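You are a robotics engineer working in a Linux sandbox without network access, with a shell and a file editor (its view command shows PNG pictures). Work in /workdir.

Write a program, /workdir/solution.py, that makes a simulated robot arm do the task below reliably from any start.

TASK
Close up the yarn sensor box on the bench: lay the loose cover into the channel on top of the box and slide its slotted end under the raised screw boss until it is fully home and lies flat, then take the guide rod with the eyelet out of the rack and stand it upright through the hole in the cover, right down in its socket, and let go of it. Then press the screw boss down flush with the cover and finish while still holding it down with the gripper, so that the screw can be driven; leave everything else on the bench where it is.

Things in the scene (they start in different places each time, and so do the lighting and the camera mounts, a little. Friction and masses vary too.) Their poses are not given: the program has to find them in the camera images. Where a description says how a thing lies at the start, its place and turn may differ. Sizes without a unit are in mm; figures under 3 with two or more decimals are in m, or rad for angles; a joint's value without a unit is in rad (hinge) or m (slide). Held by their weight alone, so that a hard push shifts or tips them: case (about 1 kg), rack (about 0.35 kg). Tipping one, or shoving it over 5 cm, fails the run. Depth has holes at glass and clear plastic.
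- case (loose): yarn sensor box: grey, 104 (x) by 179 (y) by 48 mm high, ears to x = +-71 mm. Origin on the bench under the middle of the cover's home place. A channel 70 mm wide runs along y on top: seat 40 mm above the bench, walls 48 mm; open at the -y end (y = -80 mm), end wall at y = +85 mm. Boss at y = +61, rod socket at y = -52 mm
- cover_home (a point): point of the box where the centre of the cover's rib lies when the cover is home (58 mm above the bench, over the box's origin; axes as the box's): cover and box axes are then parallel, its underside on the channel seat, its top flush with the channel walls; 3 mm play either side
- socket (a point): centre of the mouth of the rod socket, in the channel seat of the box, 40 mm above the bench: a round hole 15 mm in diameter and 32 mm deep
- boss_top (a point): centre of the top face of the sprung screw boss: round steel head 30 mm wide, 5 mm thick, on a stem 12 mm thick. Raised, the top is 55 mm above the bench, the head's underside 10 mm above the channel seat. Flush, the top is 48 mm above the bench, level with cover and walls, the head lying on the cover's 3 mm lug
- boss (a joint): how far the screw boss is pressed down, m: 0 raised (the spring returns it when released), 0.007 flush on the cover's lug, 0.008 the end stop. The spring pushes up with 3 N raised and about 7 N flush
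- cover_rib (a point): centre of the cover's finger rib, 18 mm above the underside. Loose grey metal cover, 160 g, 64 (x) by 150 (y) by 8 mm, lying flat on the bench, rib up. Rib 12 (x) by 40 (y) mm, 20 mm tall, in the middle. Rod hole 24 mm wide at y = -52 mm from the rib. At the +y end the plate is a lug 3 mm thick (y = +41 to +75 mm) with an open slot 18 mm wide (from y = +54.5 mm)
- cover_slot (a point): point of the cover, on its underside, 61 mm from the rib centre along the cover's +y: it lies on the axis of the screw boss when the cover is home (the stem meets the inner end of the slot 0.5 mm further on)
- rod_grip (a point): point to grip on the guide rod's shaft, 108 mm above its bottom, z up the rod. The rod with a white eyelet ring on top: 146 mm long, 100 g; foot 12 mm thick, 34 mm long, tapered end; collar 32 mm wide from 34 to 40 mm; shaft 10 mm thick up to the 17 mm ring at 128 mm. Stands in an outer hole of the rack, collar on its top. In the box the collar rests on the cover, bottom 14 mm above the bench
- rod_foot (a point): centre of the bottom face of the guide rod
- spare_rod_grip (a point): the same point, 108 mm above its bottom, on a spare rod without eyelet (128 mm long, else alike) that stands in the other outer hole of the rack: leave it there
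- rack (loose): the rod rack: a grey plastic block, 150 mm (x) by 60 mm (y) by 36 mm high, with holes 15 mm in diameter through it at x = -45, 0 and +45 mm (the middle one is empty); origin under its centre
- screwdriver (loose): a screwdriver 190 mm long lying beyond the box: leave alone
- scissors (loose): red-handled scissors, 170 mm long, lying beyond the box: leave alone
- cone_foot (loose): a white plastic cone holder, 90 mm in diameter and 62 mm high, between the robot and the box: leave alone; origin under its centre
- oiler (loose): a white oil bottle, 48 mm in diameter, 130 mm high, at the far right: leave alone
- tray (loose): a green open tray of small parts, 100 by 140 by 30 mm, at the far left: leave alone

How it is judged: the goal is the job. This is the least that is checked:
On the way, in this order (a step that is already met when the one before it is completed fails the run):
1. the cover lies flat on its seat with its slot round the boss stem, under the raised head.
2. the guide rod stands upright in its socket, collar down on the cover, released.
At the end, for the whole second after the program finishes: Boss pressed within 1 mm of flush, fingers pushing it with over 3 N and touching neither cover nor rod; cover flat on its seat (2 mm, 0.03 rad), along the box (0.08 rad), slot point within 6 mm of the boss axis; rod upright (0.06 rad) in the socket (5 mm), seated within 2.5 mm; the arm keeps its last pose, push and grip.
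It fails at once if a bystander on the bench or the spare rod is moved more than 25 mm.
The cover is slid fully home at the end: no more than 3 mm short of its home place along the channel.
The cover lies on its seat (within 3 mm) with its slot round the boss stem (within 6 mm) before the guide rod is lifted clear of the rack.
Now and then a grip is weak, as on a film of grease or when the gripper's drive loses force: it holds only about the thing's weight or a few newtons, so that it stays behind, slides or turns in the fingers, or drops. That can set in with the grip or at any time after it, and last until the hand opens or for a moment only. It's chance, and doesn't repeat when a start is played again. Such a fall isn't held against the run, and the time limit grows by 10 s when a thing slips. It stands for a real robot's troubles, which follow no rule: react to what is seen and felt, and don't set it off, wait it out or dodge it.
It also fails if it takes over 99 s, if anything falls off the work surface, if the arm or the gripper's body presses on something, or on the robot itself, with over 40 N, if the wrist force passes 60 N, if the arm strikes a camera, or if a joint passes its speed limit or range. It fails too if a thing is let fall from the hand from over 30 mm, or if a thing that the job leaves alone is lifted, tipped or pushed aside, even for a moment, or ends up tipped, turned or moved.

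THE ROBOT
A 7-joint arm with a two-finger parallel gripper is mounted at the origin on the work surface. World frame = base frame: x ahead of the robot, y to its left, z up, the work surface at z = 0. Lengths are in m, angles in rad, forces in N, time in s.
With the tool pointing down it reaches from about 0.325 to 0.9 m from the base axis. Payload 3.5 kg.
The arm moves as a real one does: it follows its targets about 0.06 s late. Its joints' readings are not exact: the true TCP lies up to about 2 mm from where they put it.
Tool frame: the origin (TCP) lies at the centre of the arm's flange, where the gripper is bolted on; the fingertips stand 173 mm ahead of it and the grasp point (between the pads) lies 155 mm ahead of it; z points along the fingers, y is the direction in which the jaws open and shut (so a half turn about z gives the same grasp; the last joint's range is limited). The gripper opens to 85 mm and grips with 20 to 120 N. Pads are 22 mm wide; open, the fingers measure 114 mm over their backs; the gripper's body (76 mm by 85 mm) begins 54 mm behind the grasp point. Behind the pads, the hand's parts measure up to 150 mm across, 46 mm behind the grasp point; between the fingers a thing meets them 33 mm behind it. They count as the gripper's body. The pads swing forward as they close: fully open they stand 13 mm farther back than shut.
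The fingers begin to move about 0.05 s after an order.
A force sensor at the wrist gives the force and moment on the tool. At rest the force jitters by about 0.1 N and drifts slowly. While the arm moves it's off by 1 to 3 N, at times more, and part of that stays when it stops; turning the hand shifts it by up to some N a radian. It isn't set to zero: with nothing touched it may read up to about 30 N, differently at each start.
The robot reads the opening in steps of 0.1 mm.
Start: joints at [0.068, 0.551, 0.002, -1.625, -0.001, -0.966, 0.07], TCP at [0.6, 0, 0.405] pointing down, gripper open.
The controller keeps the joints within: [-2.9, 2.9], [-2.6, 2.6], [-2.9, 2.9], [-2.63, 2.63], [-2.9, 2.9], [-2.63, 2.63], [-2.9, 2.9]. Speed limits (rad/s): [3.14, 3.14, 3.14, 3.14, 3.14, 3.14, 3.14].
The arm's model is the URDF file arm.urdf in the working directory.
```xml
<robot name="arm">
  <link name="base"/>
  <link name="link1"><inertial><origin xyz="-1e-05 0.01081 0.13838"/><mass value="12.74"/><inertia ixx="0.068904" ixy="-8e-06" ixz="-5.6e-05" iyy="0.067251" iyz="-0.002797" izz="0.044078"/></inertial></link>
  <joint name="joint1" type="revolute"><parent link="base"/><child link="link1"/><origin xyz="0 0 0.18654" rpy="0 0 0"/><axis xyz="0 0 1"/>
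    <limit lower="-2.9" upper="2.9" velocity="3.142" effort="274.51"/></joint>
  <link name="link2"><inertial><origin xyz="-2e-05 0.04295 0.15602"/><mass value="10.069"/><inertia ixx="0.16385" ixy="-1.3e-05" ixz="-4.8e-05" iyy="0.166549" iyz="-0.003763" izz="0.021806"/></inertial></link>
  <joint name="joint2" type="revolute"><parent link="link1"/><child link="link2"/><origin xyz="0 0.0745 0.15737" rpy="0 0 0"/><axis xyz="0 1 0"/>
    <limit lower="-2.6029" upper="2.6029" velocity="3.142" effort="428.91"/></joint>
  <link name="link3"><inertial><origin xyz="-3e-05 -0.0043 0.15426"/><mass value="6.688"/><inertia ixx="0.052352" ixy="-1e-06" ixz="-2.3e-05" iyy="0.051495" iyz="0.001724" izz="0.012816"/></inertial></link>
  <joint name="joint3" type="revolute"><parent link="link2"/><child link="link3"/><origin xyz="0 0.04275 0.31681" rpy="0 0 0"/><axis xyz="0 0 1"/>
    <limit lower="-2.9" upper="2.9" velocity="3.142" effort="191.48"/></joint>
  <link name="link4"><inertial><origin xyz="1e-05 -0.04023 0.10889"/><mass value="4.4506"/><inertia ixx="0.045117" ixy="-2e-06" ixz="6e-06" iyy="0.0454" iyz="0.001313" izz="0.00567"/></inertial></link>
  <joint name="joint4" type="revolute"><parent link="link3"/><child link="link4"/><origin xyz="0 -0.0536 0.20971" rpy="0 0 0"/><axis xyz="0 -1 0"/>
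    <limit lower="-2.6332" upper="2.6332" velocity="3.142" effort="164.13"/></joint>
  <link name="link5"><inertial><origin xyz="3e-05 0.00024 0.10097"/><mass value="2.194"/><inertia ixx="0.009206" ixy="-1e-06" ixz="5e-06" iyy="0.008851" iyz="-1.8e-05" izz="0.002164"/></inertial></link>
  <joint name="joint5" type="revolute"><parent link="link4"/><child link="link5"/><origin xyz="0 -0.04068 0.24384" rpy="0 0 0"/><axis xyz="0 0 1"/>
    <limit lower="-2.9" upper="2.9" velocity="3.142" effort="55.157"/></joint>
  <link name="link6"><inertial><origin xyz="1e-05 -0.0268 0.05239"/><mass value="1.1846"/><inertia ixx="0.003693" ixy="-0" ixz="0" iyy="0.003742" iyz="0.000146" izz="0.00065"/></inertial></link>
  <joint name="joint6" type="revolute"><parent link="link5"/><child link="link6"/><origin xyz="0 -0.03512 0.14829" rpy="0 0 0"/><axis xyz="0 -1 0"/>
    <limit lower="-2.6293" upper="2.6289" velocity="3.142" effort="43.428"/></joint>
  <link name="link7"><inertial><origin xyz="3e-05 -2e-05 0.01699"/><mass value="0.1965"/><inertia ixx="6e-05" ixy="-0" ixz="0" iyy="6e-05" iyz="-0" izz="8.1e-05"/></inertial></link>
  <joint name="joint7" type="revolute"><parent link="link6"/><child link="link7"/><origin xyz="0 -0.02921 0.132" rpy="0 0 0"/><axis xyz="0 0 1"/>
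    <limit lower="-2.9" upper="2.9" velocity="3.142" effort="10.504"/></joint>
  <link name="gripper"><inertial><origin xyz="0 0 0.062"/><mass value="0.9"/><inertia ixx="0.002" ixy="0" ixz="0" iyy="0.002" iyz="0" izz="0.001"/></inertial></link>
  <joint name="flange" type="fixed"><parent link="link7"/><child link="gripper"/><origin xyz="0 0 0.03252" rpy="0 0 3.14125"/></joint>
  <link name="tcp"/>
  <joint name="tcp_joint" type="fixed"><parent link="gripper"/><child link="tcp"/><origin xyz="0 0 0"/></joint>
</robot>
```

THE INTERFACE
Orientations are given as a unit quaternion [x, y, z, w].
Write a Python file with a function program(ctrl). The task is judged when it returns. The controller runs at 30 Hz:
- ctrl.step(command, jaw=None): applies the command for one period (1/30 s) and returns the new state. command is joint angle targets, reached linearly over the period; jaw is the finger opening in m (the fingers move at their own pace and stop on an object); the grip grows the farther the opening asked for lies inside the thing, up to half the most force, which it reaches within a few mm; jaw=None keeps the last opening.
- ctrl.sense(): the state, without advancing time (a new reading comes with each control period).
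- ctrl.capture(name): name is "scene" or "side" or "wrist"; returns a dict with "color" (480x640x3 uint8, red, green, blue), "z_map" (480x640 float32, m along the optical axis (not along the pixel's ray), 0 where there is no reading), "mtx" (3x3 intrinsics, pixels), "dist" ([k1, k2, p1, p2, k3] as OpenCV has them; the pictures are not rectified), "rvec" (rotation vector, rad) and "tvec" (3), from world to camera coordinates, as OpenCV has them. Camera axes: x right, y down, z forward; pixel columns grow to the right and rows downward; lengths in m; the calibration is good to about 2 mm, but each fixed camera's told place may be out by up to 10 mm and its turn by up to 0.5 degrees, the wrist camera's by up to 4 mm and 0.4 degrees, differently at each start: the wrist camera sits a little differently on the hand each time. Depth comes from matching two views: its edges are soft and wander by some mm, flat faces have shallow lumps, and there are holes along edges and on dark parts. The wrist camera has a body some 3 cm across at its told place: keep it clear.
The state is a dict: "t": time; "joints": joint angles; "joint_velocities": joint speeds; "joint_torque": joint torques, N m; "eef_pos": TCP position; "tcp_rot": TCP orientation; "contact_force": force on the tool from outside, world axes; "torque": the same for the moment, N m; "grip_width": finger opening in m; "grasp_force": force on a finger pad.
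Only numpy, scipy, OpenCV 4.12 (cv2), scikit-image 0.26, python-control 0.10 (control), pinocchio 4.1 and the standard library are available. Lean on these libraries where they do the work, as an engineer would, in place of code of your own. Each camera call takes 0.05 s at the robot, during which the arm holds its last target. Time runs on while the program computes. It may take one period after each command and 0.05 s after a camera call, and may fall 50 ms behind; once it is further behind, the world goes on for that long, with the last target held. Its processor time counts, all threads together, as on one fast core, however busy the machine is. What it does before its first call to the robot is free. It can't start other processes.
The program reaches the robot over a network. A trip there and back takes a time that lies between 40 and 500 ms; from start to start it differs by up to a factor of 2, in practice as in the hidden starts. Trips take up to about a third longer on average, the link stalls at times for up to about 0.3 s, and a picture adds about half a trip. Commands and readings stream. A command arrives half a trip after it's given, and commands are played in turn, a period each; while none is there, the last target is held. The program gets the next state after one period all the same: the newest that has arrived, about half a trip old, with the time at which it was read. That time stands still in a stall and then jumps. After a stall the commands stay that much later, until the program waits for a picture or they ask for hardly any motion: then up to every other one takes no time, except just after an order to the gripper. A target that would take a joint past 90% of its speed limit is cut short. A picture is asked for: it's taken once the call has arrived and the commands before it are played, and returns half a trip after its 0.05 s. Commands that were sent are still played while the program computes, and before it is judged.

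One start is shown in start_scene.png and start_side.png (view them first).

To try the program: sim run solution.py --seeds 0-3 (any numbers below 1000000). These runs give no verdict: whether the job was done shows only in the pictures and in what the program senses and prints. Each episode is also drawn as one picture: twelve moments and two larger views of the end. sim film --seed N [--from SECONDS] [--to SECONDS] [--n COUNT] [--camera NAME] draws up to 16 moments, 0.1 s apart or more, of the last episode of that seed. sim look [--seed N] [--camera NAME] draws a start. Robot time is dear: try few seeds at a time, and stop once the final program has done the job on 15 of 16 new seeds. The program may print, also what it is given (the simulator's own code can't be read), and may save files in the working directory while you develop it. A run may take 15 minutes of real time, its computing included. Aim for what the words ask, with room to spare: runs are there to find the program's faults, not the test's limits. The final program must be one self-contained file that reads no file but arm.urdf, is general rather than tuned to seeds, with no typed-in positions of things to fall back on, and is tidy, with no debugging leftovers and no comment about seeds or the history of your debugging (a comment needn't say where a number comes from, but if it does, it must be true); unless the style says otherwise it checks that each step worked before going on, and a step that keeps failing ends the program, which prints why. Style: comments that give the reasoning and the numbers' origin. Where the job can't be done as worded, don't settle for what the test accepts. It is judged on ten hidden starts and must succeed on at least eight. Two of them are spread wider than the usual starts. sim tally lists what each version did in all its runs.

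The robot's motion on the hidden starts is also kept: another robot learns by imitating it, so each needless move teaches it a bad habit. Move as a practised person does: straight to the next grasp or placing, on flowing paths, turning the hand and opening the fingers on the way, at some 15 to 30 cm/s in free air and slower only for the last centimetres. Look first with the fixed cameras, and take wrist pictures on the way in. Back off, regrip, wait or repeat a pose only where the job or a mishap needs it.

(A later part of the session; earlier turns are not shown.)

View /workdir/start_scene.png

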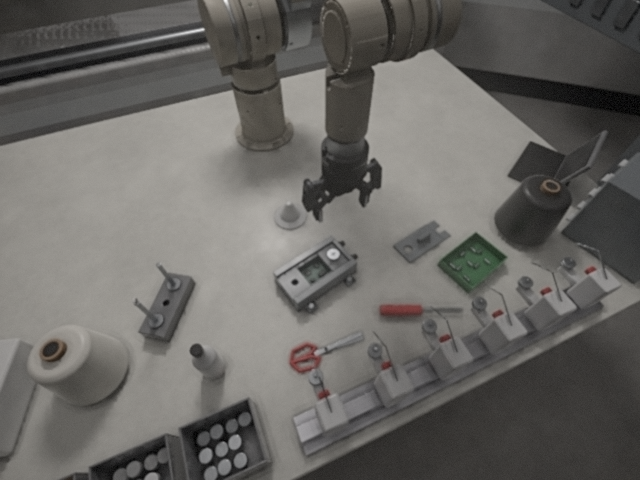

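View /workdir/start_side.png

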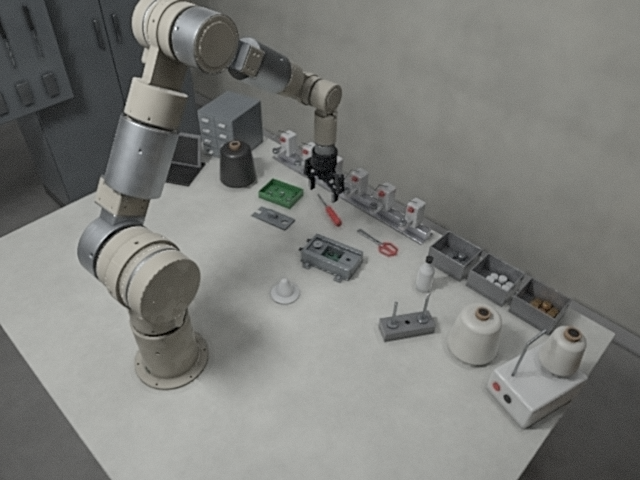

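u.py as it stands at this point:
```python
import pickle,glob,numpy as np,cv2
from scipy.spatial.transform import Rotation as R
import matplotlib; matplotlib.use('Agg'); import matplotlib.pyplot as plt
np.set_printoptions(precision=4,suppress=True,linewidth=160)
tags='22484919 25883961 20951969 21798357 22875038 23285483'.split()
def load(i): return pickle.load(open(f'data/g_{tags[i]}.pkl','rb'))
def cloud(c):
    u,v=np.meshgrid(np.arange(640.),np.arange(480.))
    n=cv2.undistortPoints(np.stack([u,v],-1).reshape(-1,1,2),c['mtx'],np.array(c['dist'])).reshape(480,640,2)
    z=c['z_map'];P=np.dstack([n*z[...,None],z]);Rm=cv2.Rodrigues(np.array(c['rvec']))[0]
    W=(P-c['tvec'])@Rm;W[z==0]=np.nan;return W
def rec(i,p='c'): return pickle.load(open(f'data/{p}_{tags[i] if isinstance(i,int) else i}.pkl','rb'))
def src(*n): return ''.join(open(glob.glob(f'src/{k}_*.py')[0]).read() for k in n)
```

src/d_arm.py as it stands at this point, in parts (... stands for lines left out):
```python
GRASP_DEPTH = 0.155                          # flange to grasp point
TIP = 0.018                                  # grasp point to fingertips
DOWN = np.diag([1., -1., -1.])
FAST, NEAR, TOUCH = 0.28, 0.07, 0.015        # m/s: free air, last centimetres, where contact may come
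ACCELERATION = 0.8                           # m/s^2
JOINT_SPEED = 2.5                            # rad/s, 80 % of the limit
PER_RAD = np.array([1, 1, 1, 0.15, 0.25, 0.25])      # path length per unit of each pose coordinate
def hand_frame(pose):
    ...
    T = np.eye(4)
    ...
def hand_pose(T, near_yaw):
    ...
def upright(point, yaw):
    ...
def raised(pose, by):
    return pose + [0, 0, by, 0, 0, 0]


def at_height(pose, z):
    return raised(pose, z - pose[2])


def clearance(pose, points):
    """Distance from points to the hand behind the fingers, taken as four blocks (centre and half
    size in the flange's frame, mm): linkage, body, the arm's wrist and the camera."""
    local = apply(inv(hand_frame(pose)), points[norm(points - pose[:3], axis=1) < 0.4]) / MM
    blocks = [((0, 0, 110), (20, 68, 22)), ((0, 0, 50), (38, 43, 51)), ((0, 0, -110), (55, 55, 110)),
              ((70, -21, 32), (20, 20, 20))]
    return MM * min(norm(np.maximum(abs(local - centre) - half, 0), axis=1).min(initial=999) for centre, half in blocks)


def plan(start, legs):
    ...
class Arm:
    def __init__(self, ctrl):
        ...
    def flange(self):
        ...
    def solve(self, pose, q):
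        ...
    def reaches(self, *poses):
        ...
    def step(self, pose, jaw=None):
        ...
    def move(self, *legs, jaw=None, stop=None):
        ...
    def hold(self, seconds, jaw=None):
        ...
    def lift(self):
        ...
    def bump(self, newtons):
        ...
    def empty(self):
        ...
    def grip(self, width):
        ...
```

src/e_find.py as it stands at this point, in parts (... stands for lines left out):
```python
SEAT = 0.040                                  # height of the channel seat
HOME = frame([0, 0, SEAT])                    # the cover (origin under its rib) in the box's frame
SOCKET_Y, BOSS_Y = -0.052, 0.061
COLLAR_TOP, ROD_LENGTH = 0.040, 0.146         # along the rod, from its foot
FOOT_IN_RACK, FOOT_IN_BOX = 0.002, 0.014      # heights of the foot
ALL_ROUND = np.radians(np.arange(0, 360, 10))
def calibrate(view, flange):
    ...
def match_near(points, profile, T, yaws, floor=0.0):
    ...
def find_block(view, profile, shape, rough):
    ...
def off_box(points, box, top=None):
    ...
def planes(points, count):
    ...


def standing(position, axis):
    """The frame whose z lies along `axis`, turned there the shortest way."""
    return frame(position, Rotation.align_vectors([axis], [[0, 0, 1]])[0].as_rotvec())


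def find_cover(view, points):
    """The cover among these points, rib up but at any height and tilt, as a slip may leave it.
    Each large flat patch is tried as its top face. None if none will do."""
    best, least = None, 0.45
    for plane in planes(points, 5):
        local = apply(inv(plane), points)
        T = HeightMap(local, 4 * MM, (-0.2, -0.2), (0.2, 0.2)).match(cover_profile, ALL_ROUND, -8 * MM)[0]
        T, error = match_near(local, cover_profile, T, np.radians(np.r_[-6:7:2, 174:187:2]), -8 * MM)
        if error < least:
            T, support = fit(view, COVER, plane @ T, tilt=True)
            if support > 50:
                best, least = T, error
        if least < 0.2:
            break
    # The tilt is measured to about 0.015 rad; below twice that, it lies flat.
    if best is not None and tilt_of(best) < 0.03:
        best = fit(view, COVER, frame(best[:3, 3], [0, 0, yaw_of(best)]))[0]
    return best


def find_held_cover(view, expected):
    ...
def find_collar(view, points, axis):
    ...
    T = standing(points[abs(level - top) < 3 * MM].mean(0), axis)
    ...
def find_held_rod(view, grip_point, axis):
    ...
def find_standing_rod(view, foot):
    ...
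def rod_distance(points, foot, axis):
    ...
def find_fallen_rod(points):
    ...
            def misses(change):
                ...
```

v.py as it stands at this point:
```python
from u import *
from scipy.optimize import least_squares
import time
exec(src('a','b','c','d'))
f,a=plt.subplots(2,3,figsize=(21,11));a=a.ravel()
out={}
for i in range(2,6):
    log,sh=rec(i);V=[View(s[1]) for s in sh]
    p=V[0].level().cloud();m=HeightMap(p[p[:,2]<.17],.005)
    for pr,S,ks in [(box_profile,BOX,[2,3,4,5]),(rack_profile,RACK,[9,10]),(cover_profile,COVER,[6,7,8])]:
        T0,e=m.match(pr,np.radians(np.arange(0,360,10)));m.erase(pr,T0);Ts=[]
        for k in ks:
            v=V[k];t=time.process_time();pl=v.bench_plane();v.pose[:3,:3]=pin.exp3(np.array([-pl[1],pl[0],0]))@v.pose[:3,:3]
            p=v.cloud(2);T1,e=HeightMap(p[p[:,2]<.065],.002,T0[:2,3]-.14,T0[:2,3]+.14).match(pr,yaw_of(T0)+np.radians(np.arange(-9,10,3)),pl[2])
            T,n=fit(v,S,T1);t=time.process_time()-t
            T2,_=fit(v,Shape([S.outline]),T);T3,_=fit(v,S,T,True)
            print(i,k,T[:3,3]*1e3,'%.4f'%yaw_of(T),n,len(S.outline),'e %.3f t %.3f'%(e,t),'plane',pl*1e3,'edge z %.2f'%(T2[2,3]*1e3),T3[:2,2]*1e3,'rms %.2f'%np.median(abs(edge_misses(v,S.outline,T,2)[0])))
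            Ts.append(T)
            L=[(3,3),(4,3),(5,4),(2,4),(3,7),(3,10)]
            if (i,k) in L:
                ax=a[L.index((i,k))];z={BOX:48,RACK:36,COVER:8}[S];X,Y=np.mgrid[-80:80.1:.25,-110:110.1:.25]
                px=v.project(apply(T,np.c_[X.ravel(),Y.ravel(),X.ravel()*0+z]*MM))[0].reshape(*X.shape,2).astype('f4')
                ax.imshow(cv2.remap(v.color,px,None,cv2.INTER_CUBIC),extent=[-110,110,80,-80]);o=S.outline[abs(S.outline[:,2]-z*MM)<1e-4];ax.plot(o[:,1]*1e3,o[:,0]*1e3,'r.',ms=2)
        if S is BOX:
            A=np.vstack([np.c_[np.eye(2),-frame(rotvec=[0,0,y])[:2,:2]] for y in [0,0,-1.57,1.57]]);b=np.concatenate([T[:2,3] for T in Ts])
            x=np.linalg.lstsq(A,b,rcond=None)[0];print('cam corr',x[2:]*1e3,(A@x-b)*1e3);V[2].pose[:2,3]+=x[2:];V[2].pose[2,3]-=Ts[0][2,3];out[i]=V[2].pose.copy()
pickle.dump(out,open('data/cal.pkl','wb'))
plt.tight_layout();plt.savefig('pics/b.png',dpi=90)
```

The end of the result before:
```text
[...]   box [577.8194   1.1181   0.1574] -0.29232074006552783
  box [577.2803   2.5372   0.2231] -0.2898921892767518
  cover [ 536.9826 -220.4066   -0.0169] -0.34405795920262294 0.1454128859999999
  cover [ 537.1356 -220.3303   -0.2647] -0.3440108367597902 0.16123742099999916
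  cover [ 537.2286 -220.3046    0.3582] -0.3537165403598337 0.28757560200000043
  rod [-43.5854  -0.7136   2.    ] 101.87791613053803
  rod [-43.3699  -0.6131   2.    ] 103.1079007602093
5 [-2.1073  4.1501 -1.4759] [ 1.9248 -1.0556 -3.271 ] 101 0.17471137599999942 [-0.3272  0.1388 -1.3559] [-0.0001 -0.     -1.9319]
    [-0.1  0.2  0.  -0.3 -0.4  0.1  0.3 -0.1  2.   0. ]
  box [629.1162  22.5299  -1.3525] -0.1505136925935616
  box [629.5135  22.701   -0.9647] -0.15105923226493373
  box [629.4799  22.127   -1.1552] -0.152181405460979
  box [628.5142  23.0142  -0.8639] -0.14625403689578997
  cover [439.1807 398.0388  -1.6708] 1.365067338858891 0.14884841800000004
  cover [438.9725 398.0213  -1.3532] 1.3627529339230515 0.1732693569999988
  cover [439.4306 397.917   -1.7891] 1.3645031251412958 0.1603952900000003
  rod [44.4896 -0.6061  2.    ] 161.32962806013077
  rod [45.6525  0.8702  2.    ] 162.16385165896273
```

```bash
cd /workdir; cat > src/f_job.py <<'E'

# ------------------------------------------------------------------------------------- the job

TRIES = 4
RIB, SHAFT, OPEN = 0.012, 0.010, 0.036        # finger openings; OPEN leaves 12 mm each side
# The cover is held over its centre of mass (7 mm towards the hole, from its shape), with the
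# fingertips 2 mm above the plate.
COVER_GRIP = np.array([0, -0.007, 0.010 + TIP])
# Laid down this far short of home, the lug's end (y = 75) misses the boss head (from y = 46) by 7 mm.
SLIDE = 0.036
# From above, a grip at the suggested 108 mm would put the eyelet (146 mm) into the palm, which is
# 33 mm behind the grasp point. At 117 mm it stays 4 mm clear.
ROD_GRIP = 0.117
PRESS = 13.                                   # N on the boss: 7 for its spring, the rest seats it on the lug


def turns(yaw):
    """The hand's yaws that give the same grasp."""
    return wrap(2 * yaw) / 2 + np.pi * np.array([0, -1, 1])


class Job:
    def __init__(self, ctrl):
        self.ctrl, self.arm = ctrl, Arm(ctrl)

    def say(self, text):
        print(f"{self.arm.state['t']:5.1f} s  {text}")

    # ---- looking

    def overview(self):
        """A height map from the fixed cameras, and the points that stand above the bench. The side
        camera's depth is twice as noisy, so it only fills in what the arm hides from the other."""
        clouds = [View(self.ctrl.capture(name)).level().cloud() for name in ("scene", "side")]
        clouds = [points[points[:, 2] < 0.19] for points in clouds]          # higher up is the arm itself
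        heights, filler = (HeightMap(points, 5 * MM) for points in clouds)
        heights.fill_from(filler)
        return heights, np.vstack([points[points[:, 2] > noise] for points, noise in zip(clouds, (0.008, 0.025))])

    def survey(self):
        """Find the three parts roughly, calibrate the wrist camera and measure the box."""
        heights, standing_points = self.overview()
        found = []
        for name, profile in (("box", box_profile), ("rack", rack_profile), ("cover", cover_profile)):
            T, error = heights.match(profile, ALL_ROUND)
            if error > 0.48:
                raise Failure(f"the fixed cameras do not show the {name}")
            heights.erase(profile, T)
            found.append(T)
        self.box, self.rack, self.cover = found
        on_cover = cover_profile(*apply(inv(self.cover), standing_points).T[:2] / MM)[1] & (standing_points[:, 2] < 0.04)
        self.obstacles = standing_points[~on_cover]
        # The rods are too thin for the fixed cameras' depth, so they are put in from the rack's pose.
        self.rods = [apply(self.rack, np.linspace([x, 0, 0.04], [x, 0, 0.148], 12)) for x in (-0.045, 0.045)]

        view, flange = View(self.ctrl.capture("wrist")), self.arm.flange()
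        self.told_mount = inv(flange) @ view.pose
        self.correction = calibrate(view, flange)
        view.pose = flange @ self.told_mount @ self.correction
        box = find_block(view, box_profile, BOX, self.box)
        if box is None:
            box = find_block(self.look_at(self.box[:3, 3], 0.21), box_profile, BOX, self.box)
        if box is None:
            raise Failure("the wrist camera does not show the box")
        self.box = box

    def picture(self, level=True):
        """A wrist picture with its camera pose corrected. The arm tilts by a few mrad that its joints
        do not show; where enough bench is in view, that is taken out about the grasp point."""
        self.arm.hold(0.07)          # the arm follows its targets 0.06 s late
        view = View(self.ctrl.capture("wrist"))
        self.arm.state = self.ctrl.sense()
        view.flange = view.pose @ inv(self.told_mount)
        view.pose = view.pose @ self.correction
        if level:
            slope_x, slope_y = np.clip(view.bench_plane()[:2], -0.01, 0.01)
            pivot = apply(view.flange, [0, 0, GRASP_DEPTH])
            view.pose = frame(pivot, [-slope_y, slope_x, 0]) @ frame(-pivot) @ view.pose
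        return view

    def look_at(self, point, height):
        """Rise, go over a point and picture it. It is put 40 mm to the camera's side, clear of the fingers."""
        here = self.arm.pose
        ahead = [upright([point[0] - 0.04 * np.cos(yaw), point[1] - 0.04 * np.sin(yaw), height], yaw)
                 for yaw in here[3] + np.array([0, -0.8, 0.8, -1.6, 1.6])]
        pose = next((pose for pose in ahead if self.arm.reaches(pose)), ahead[0])
        # Straight up out of the part, then climbing: at full height before anything 0.1 m from the point.
        way = pose - here
        via = at_height(here + way * np.clip(1 - 0.13 / max(norm(way[:2]), MM), 0, 0.3), height)
        self.arm.move((at_height(here, min(here[2] + 0.06, height)), FAST, 0.04), (via, FAST, 0.07), (pose, FAST, 0), jaw=OPEN)
        return self.picture()

    def check_box(self, view):
        """Measure the box again, since work on it may have nudged it. The cover hides part of it."""
        box, support = fit(view, BOX, self.box)
        if support > len(BOX.outline) / 5:
            self.box = box

    # ---- choosing ways

    def best(self, ways):
        """Of several ways (lists of hand poses) to the same end, the one in reach that turns the hand
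        least while keeping it 20 mm from everything; each mm less counts as 0.3 rad of turning."""
        points = np.vstack([self.obstacles, *self.rods])

        def cost(way):
            turning = abs(np.diff([pose[3] for pose in (self.arm.pose, *way)])).sum()
            return turning + 300 * max(0, 0.02 - min(clearance(pose, points) for pose in way))

        for way in sorted(ways, key=cost):
            if self.arm.reaches(*way):
                return way
        raise Failure("no way of holding the hand reaches the part")

    def carry(self, goal, hang, half_size, straight):
        """Take what is held to `goal`: `straight` up out of its place, then in one arc, 25 mm above
        whatever it passes over. It hangs `hang` below the grasp point. False if it is lost."""
        arm, here = self.arm, self.arm.pose
        points, top = np.vstack([self.obstacles, *self.rods]), 0.
        points = points[points[:, 2] > goal[2] - hang - 0.025]
        for pose in np.linspace(here, goal, 25):
            under = np.all(abs((points - pose[:3]) @ frame(rotvec=[0, 0, pose[3]])[:3, :2]) < np.add(half_size, 0.022), 1)
            top = points[under, 2].max(initial=top)
        height = max(goal[2], top + hang + 0.025, here[2] + straight + 0.03)
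        return arm.move((raised(here, straight), 0.15, 0), (at_height(here, height), FAST, 0.06),
                        (at_height(goal, height), FAST, 0.06), (goal, FAST, 0), stop=arm.empty)

    # ---- the cover

    def cover_offset(self, cover):
        """The cover's place (m) relative to home, its turn and its tilt."""
        T = inv(self.box @ HOME) @ cover
        return (*T[:3, 3], yaw_of(T), tilt_of(T))

    def in_channel(self, cover):
        x, y, z, turn, tilt = self.cover_offset(cover)
        return abs(x) < 6 * MM and -0.075 < y < 5 * MM and abs(z) < 2.5 * MM and abs(turn) < 0.1 and tilt < 0.03

    def is_home(self, cover):
        return self.in_channel(cover) and self.cover_offset(cover)[1] > -1.8 * MM

    def cover_grasp(self, cover):
        """The hand's pose on the rib, chosen with the turn to the box in mind."""
        ways = []
        for side in (np.pi / 2, -np.pi / 2):
            held = hand_frame(upright(COVER_GRIP, side))
            lay = hand_pose(self.box @ HOME @ held, 0.)
            ways += [[hand_pose(cover @ held, near), lay] for near in (-1., 1.)]
        return self.best(ways)[0]

    def cover_in(self, view):
        points = off_box(view.cloud(2), self.box)
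        near = norm(points[:, :2] - self.cover[:2, 3], axis=1) < 0.16
        return find_cover(view, points[near & (points[:, 2] < 0.095)], self.box[2, 3] + 4 * MM)

    def search_cover(self):
        """After a mishap: look where the cover was last, and failing that over the whole bench."""
        view = self.look_at(self.cover[:3, 3], 0.22)
        self.check_box(view)
        cover = self.cover_in(view)
        if cover is None:
            heights = self.overview()[0]
            heights.erase(rack_profile, self.rack)
            self.cover = heights.match(cover_profile, ALL_ROUND)[0]
            cover = self.cover_in(self.look_at(self.cover[:3, 3], 0.22))
        if cover is None:
            raise Failure("the cover is nowhere to be seen with its rib up")
        return cover

    def approach_cover(self):
        """From the start to just above the rib, turning the hand and setting the fingers on the way."""
        above = at_height(self.cover_grasp(self.cover), 0.13)
        self.arm.move((at_height(above, 0.18), FAST, 0.05), (above, FAST, 0), jaw=OPEN)
        return self.cover_in(self.picture())

    def move_cover(self, cover):
        """One try at bringing the cover home. Returns what went wrong, or None; the fingers end open."""
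        arm, home = self.arm, self.box @ HOME
        self.cover, grasp = cover, self.cover_grasp(cover)
        arm.move((backed(grasp, 0.07), FAST, 0.03), (backed(grasp, 0.02), FAST, 0), (grasp, NEAR, 0), jaw=OPEN)
        if not arm.grip(RIB):
            return "the grip on the rib is not firm"
        # The closing pads centre the rib and square it to the hand.
        held = inv(arm.flange()) @ cover
        held[:3, :3], held[1, 3] = np.round(held[:3, :3]), 0

        def hand_for(short, above):
            return hand_pose(home @ frame([0, -short, above]) @ inv(held), 0.)

        legs = []
        if not self.in_channel(cover):
            carried = self.carry(hand_for(SLIDE, 0.04), COVER_GRIP[2], (0.082, 0.032), 0.015)
            self.cover = arm.flange() @ held
            view = self.picture() if carried else None
            cover = find_held_cover(view, view.flange @ held) if carried else None
            if arm.empty():
                return "the cover slipped out of the fingers"
            if cover is not None:
                held = inv(view.flange) @ cover
            legs = [(hand_for(SLIDE, 0.018), 0.15, 0), (hand_for(SLIDE, MM), 0.04, 0.004)]
        # It slides 1 mm clear of the seat, so as not to drag the loose box along, and settles at the
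        # end. That is found by sight: the box would give way before the wrist could feel the stop.
        self.cover, bump = home, arm.bump(12)
        if not arm.move(*legs, (hand_for(0.008, MM), NEAR, 0), (hand_for(0.2 * MM, 0.3 * MM), 0.03, 0),
                        stop=lambda: bump() or arm.empty()):
            arm.unload()
            return "the cover slipped or caught on the way into the channel"
        return None

    def fit_cover(self):
        cover = self.approach_cover()
        for _ in range(TRIES):
            if cover is None:
                cover = self.search_cover()
            trouble = None
            if not self.is_home(cover):
                trouble = self.move_cover(cover)
                self.arm.release(OPEN)
                cover = None if trouble else self.released_cover()
            if cover is not None and self.is_home(cover):
                x, y = np.divide(self.cover_offset(cover)[:2], MM)
                return self.say(f"the cover is home ({y:+.1f} mm along the channel, {x:+.1f} mm across)")
            self.say(trouble or "the cover is not home")
        raise Failure("the cover could not be brought home")

    def released_cover(self):
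        """The cover as seen from where the hand let go of it; None unless it lies about at home."""
        view = self.picture(level=False)
        cover, support = fit(view, COVER, self.box @ HOME, tilt=True, reaches=(8, 6, 4, 3, 2))
        ends = COVER.outline[abs(COVER.outline[:, 7]) > 0.7]           # the edges that show how far it is slid
        return cover if support > 40 and np.sum(abs(edge_misses(view, ends, cover, 2)[0]) < 1) > 18 else None

    # ---- the rod

    def rod_in_rack(self):
        """The guide rod if it stands in the rack. From then on only the other rod is an obstacle."""
        view = self.look_at(self.rack[:3, 3], 0.205)
        rack = find_block(view, rack_profile, RACK, self.rack)
        if rack is None:
            raise Failure("the wrist camera does not show the rack")
        for x in (-0.045, 0.045):
            rod = find_standing_rod(view, apply(rack, [x, 0, FOOT_IN_RACK]))
            if rod is not None:
                self.rack, self.rods = rack, [apply(rack, np.linspace([-x, 0, 0.04], [-x, 0, 0.13], 12))]
                return rod
        return None

    def seated_rod(self, view):
        """Whether the collar lies on the cover, centred over the socket."""
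        seat = self.box @ frame([0, SOCKET_Y, FOOT_IN_BOX + COLLAR_TOP])
        collar, support = fit(view, COLLAR, seat)
        offset = apply(inv(seat), collar[:3, 3])
        flat = abs(face_misses(view, COLLAR.faces, collar)[0]) < 0.75
        print('seated',offset/MM,support,flat.sum())
        return support > 8 and flat.sum() > 15 and norm(offset[:2]) < 3.5 * MM and abs(offset[2]) < 1.8 * MM

    def move_rod(self, rod):
        """One try at standing the rod in its socket. Returns what went wrong, or None."""
        arm = self.arm
        socket = apply(self.box, [0, SOCKET_Y, FOOT_IN_BOX])
        # The jaws close across the flat of the eyelet, or they would hold that and not the shaft. At the
        # box they stand across the channel, so that the hand can leave straight towards the boss.
        grasp, seated = self.best([[upright(apply(rod, [0, 0, ROD_GRIP]), yaw), upright(socket + [0, 0, ROD_GRIP], yaw_of(self.box) + side)]
                                   for yaw in turns(yaw_of(rod)) for side in (np.pi / 2, -np.pi / 2)])
        arm.move((backed(grasp, 0.075), FAST, 0.025), (backed(grasp, 0.02), FAST, 0), (grasp, NEAR, 0), jaw=OPEN)
        if not arm.grip(SHAFT):
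            return "the grip on the rod is not firm"
        grip_point = apply(inv(arm.flange()) @ rod, [0, 0, ROD_GRIP]) * [1, 0, 1]
        if not self.carry(raised(seated, 0.08), ROD_GRIP, (0.016, 0.016), 0.04):
            return "the rod slipped out of the fingers"
        view = self.picture()
        self.check_box(view)
        rod = find_held_rod(view, apply(view.flange, grip_point), np.array([0, 0, 1.]))
        held = inv(view.flange) @ rod
        print('rod held',held[:3,3]/MM,grip_point/MM,held[:3,2],(apply(self.box, [0, SOCKET_Y, FOOT_IN_BOX])-socket)/MM)

        def hand_for(foot_height):
            return hand_pose(frame(apply(self.box, [0, SOCKET_Y, foot_height])) @ inv(held), arm.pose[3])

        bump = arm.bump(8)
        if not arm.move((hand_for(SEAT + 0.025), FAST, 0.01), (hand_for(SEAT + MM), NEAR, 0), (hand_for(SEAT - 0.005), TOUCH, 0),
                        (hand_for(FOOT_IN_BOX + 0.004), NEAR, 0), (hand_for(FOOT_IN_BOX + 0.5 * MM), TOUCH, 0), stop=bump):
            arm.unload()
            return "the rod caught"

    def fit_rod(self):
        rod = self.rod_in_rack()
        print(self.move_rod(rod))
        self.arm.release(OPEN)
        print(self.seated_rod(self.picture(level=False)))

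    # ---- the boss

    def press_boss(self):
        arm, here = self.arm, self.arm.pose
        flush = upright(apply(self.box, [0, BOSS_Y, 0.048 + TIP]), here[3])
        clear = at_height(here + 0.45 * (flush - here), here[2] + 0.005)
        arm.move((clear, FAST, 0.03), (raised(flush, 0.045), FAST, 0.025), (raised(flush, 0.011), 0.12, 0),
                 jaw=lambda pose: 0. if norm(pose[:2] - here[:2]) > 0.035 else OPEN)
        arm.hold(0.4)
        arm.move((raised(flush,-.006),.004,0),stop=arm.bump(9))
        arm.hold(3)
        print('flush',flush,hand_pose(arm.flange(),0))
        self.picture(level=False)


def program(ctrl):
    job = Job(ctrl)
    try:
        job.survey()
        job.fit_cover()
        job.fit_rod()
        job.press_boss()
    except Failure as failure:
        job.say(f"stopped: {failure}")
E
python3 - <<'E'
s=open('src/d_arm.py').read()
s=s.replace('''def clearance(''','''def backed(pose, by):
    """Drawn back along the fingers."""
    return pose - np.r_[by * hand_frame(pose)[:3, 2], 0, 0, 0]


def clearance(''')
s+='''    def release(self, opening):
        """Open the fingers, until the readings show that they are on their way."""
        width = min(self.state["grip_width"] + 2 * MM, opening - MM)
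        for _ in range(round(1 / DT)):
            self.step(self.pose, opening)
            if self.state["grip_width"] > width:
                break

    def unload(self):
        """After a bump: the targets have run ahead into the obstacle, so go back to just above it."""
        self.move((raised(hand_pose(self.flange(), self.pose[3]), MM), FAST, 0))

'''
open('src/d_arm.py','w').write(s)
s=open('src/e_find.py').read()
s=s.replace("def find_cover(view, points):","def find_cover(view, points, above=0.):").replace("planes(points, 5)","planes(points[points[:, 2] > above], 5)").replace("Each large flat patch is tried","Each large flat patch higher than `above` is tried")
open('src/e_find.py','w').write(s)
E
cat > mk.sh <<'E'
cat src/[0a-f]_*.py > solution.py; cat solution.py src/z_log.py > dev.py
E
sh mk.sh; sim run dev.py --seeds 0-1
```

```text
seed 0: ran (25.27 s, 0.63 s of it while the program computed)
  peaks (forces smoothed over 0.04 s; joint_speed as a share of its limit): {'wrist_N': 18.29, 'joint_speed': 0.58}
  printed:
      8.9 s  the cover is home (+0.4 mm along the channel, -0.0 mm across)
    the rod slipped out of the fingers
    seated [1.11022302e-13 2.77555756e-14 0.00000000e+00] 0 0
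    False
    flush [ 0.57136864 -0.03736633  0.06522297  0.26311621  0.          0.        ] [ 5.71426913e-01 -3.72481070e-02  6.53721259e-02  2.63081064e-01
      1.51493379e-04  1.03649692e-04]
    tag 22484919
seed 1: ran (27.46 s, 0.6 s of it while the program computed)
  peaks (forces smoothed over 0.04 s; joint_speed as a share of its limit): {'wrist_N': 19.33, 'joint_speed': 0.49}
  printed:
      9.2 s  the cover is home (+0.2 mm along the channel, +0.1 mm across)
    rod held [ -1.00634511   0.28354104 271.7557278 ] [ -0.46270416  -0.         154.80920776] [ 0.00464856 -0.0024245  -0.99998626] [-0.4420097  -0.32885145 -0.26388207]
    None
    seated [-0.21366912  1.07374531 -0.46192002] 12 38
    True
    flush [0.53879914 0.04920489 0.06581071 1.88732803 0.         0.        ] [5.38861119e-01 4.91689903e-02 6.54224040e-02 1.88747361e+00
     1.93321886e-04 2.01860585e-04]
    tag 25883961
seed 0 drawn, picture: /workdir/pics/film_12_0.png
seed 1 drawn, picture: /workdir/pics/film_12_1.png
2 run
```

```bash
cd /workdir; cat > show.py <<'E'
from u import *
import sys
log,sh=rec(sys.argv[1],'r')
ims=[s[1]['color'] for s in sh if s[0]=='wrist'][1:13]
while len(ims)%3: ims.append(ims[0]*0)
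im=cv2.resize(np.vstack([np.hstack(ims[i:i+3]) for i in range(0,len(ims),3)]),None,fx=.75,fy=.75,interpolation=cv2.INTER_AREA)
f,a=plt.subplots(3,1,figsize=(14.4,6),sharex=True);t=[l[2]['t'] for l in log]
a[0].plot(t,[l[2]['contact_force']-log[0][2]['contact_force'] for l in log]);a[1].plot(t,[l[2]['eef_pos']-[.5,0,.155] for l in log]);a[2].plot(t,[(l[2]['grasp_force'],l[2]['grip_width']*1e3) for l in log])
[x.grid() for x in a];plt.tight_layout();plt.savefig('pics/b.png',dpi=100)
cv2.imwrite('pics/s_%s.png'%sys.argv[1],np.vstack([im[...,::-1],cv2.imread('pics/b.png')]))
E
python3 show.py 22484919; python3 show.py 25883961
```

View /workdir/pics/s_22484919.png

View /workdir/pics/s_25883961.png

View /workdir/pics/film_12_0.png

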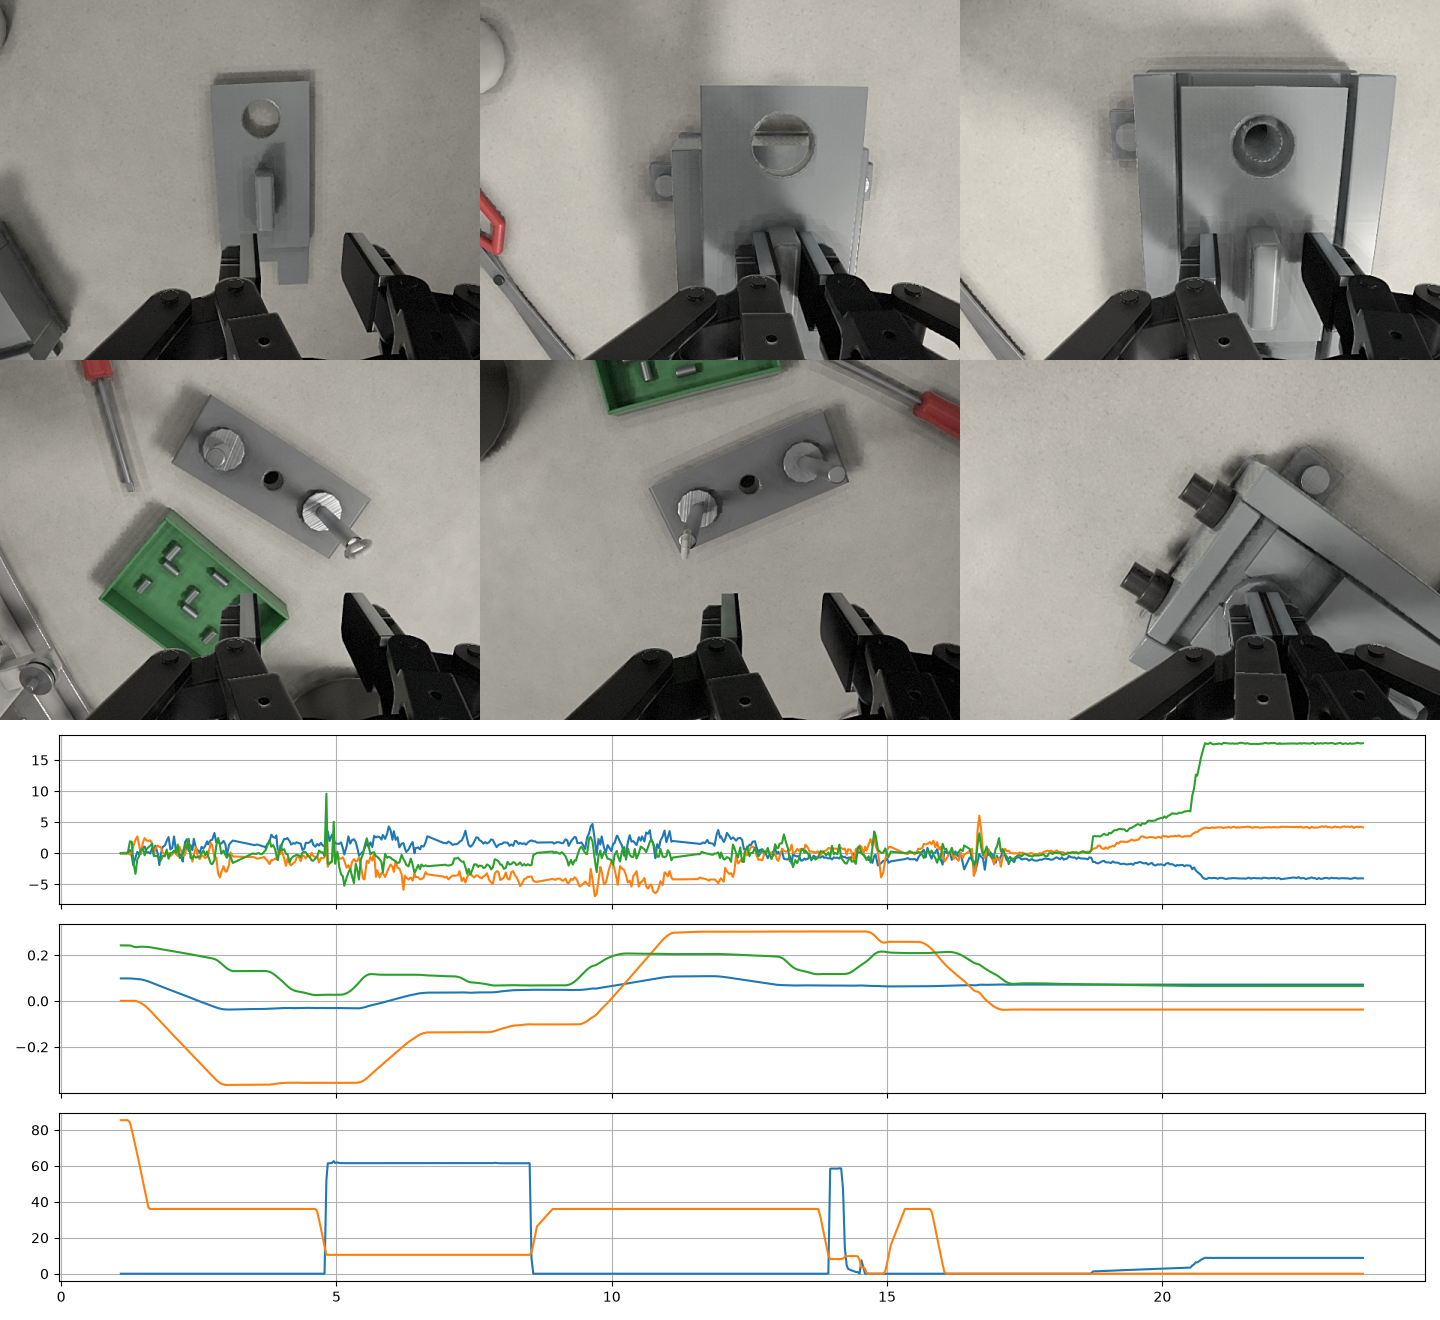

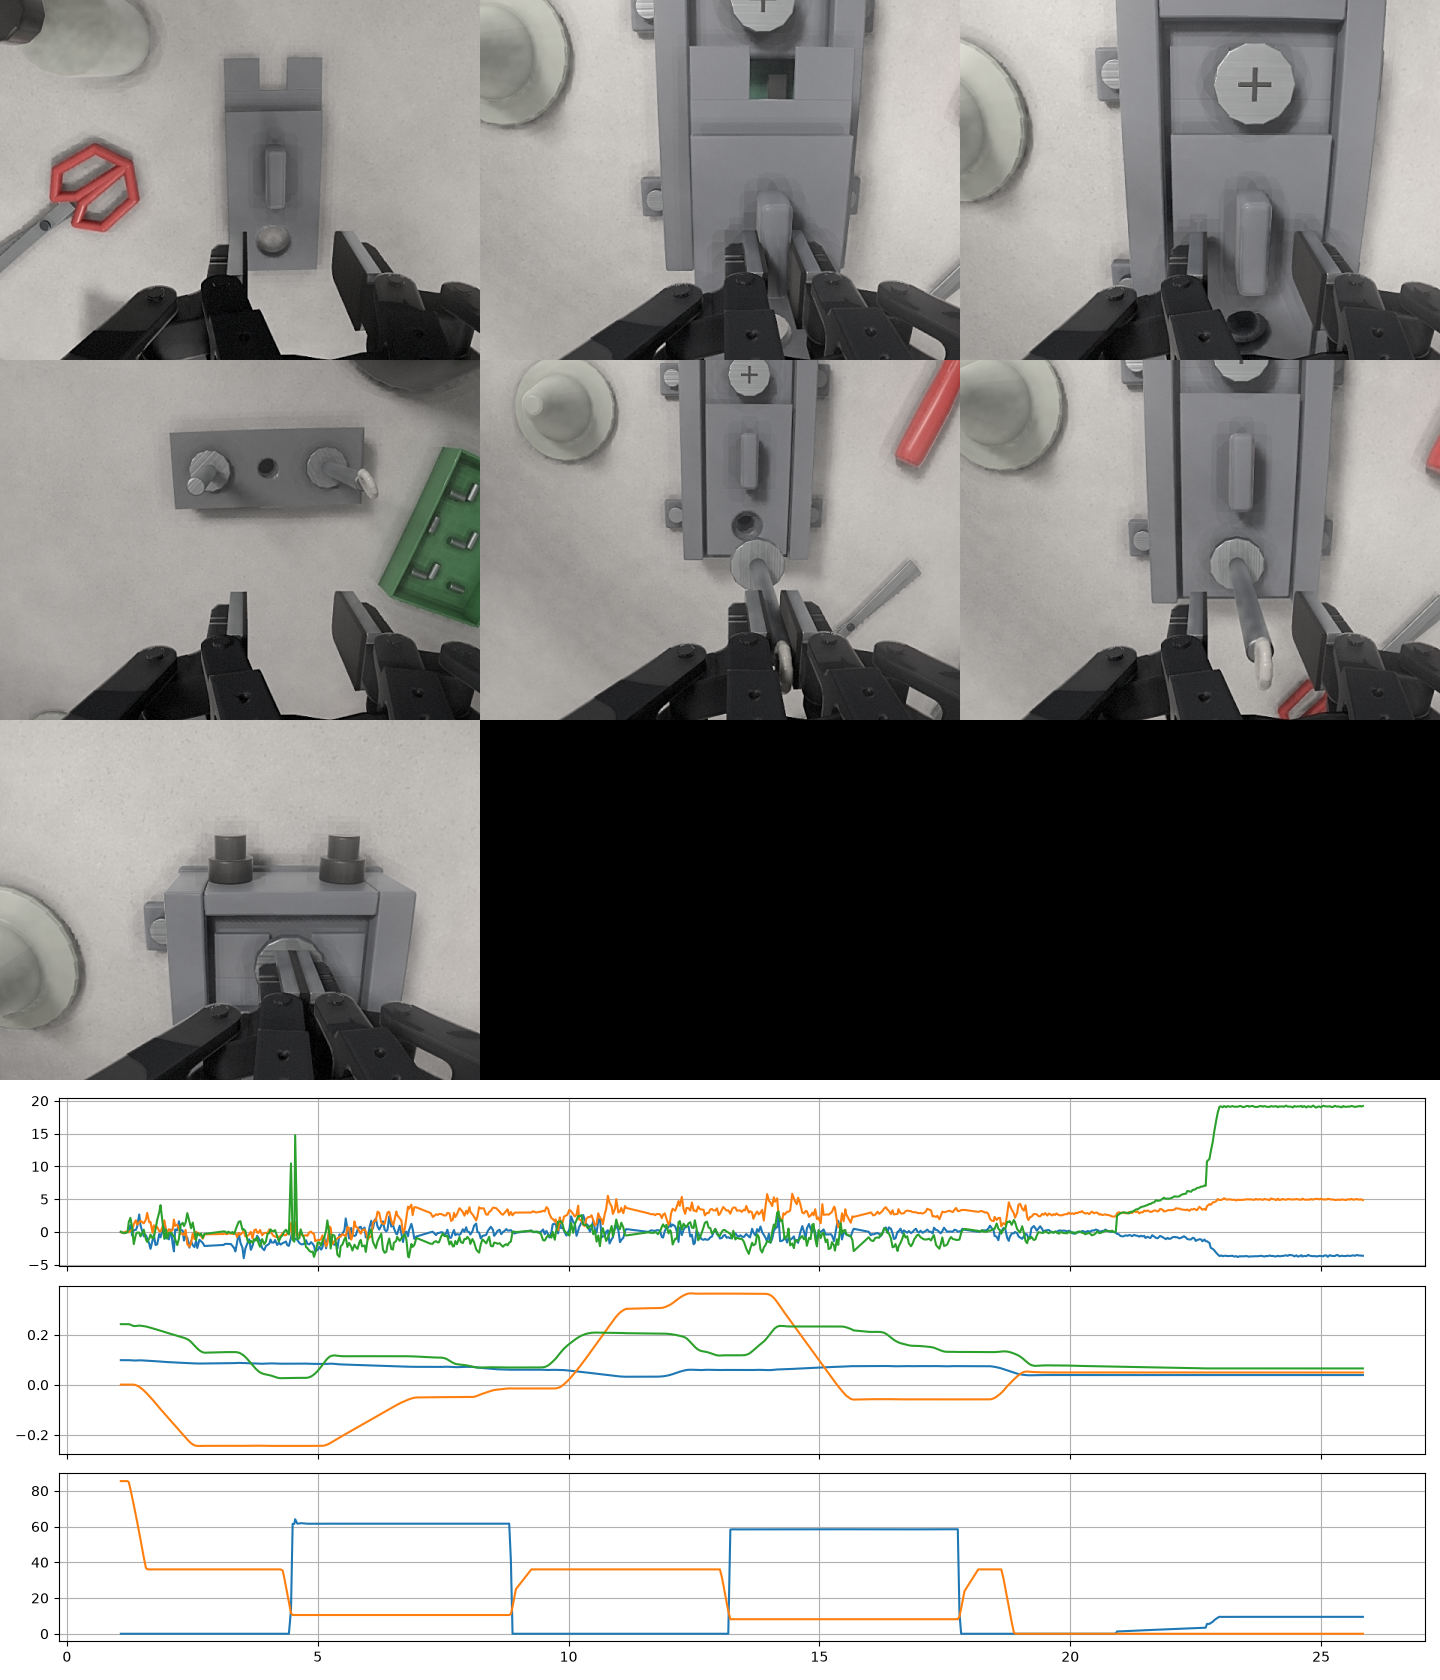

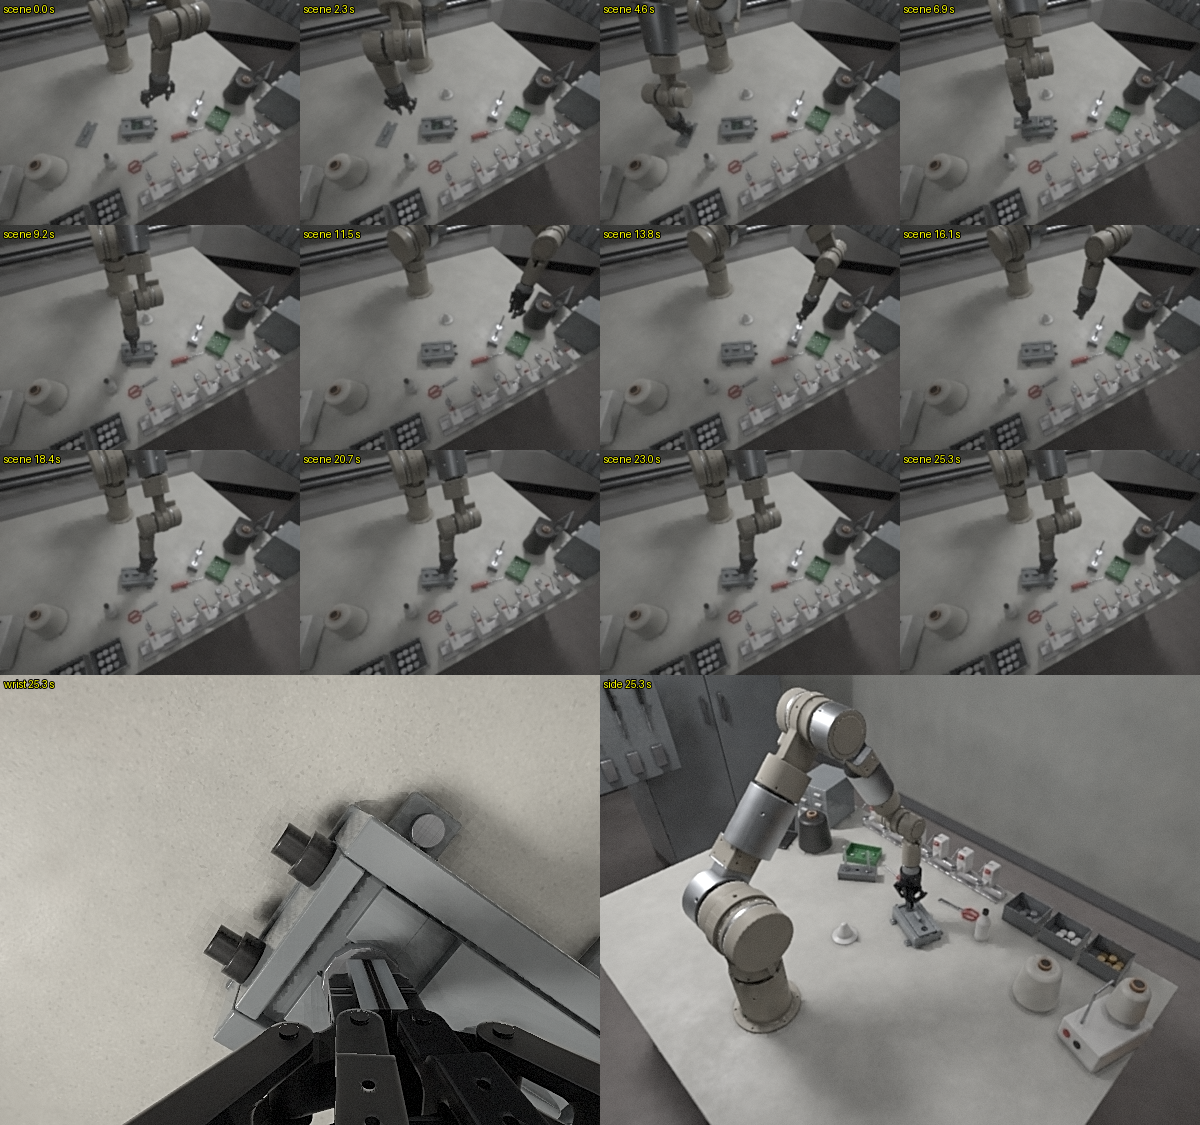

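```bash
cd /workdir; cat >> u.py <<'E'
def views(G,tag,p='r'):
    log,sh=rec(tag,p);st=sh[2][2];F=G['frame'](st['eef_pos'],R.from_quat(st['tcp_rot']).as_rotvec());v=G['View'](sh[2][1])
    class A:
        def hold(s,t):pass
        def capture(s,n):return s.s
        def sense(s):return None
    j=G['Job'].__new__(G['Job']);j.arm=j.ctrl=A();j.told_mount=np.linalg.inv(F)@v.pose;j.correction=G['calibrate'](v,F)
    def W(k,level=True): j.ctrl.s=sh[k][1];return j.picture(level)
    return W,log,sh
E
cat > v2.py <<'E'
from u import *
exec(src(*'abcdef'))
log,sh=rec(0,'r')
for l in log:
    s=l[2]
    if 13.9<s['t']<14.75: print(s['t'],round(s['eef_pos'][2]-.155,4),round(s['grasp_force'],2),round(s['grip_width']*1e3,1))
for i in range(2,6):
    W,log,sh=views(globals(),i,'c')
    p=View(sh[0][1]).level().cloud();m=HeightMap(p[p[:,2]<.17],.005);b=m.match(box_profile,ALL_ROUND)[0]
    Ts=[find_block(W(k),box_profile,BOX,b) for k in (2,3,4,5)]
    A=np.vstack([np.c_[np.eye(2),-frame(rotvec=[0,0,y])[:2,:2]] for y in [0,0,-1.57,1.57]]);b=np.concatenate([T[:2,3] for T in Ts])
    x=np.linalg.lstsq(A,b,rcond=None)[0];print('cam corr',x[2:]*1e3)
f,a=plt.subplots(1,3,figsize=(18,6))
W,log,sh=views(globals(),1)
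for ax,k in zip(a,(7,8,6)):
    v=W(k,k!=8);c=apply(v.flange,[0,0,.232])
    if k==6: Rk=find_block(v,rack_profile,RACK,frame([.52,.35,0],[0,0,.35]));c=apply(Rk,[.045,0,.042])
    T,n=fit(v,COLLAR,frame(c));print((T[:3,3]-c)*1e3,n)
    px=v.project(apply(T,COLLAR.outline[:,:3]))[0];ax.imshow(v.color);ax.plot(*px.T,'b.',ms=3);ax.plot(*v.project(edge_misses(v,COLLAR.outline,T,2)[1])[0].T,'r.');m=px.mean(0);ax.axis([m[0]-55,m[0]+55,m[1]+55,m[1]-55])
plt.tight_layout();plt.savefig('pics/b.png',dpi=90)
E
python3 v2.py
```

View /workdir/pics/b.png

```text
13.9333 0.1175 0.09 10.2
13.9667 0.1176 58.4 8.1
14.0 0.1175 58.49 8.1
14.0333 0.1176 58.48 8.1
14.0583 0.1176 58.48 8.1
14.1 0.1176 58.47 8.1
14.1333 0.1176 58.64 8.1
14.1667 0.1176 58.56 8.1
14.2 0.1176 46.98 8.4
14.2333 0.118 14.04 9.4
14.2667 0.119 4.52 9.8
14.2917 0.1204 2.77 9.8
14.3333 0.1244 2.05 9.8
14.3583 0.1277 1.82 9.8
14.4 0.1343 1.37 9.8
14.4333 0.1403 0.94 9.8
14.4667 0.1463 0.94 9.7
14.5 0.1522 0.0 7.7
14.5333 0.1577 7.52 3.6
14.5667 0.1629 3.76 3.6
14.6 0.1683 0.0 2.6
14.625 0.1727 0.0 0.4
14.6667 0.181 0.0 0.0
14.7 0.1885 0.0 0.0
14.7333 0.1962 0.0 0.0
cam corr [-0.5097  0.072 ]
cam corr [-0.5223 -0.0978]
cam corr [-0.4621 -0.0776]
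cam corr [-0.0353 -0.1473]
[ 0.4582 -0.7355  0.2358] 17
[-0.5045  0.2576 -0.9063] 15
[-2.0032 -0.1788  0.3839] 14
```

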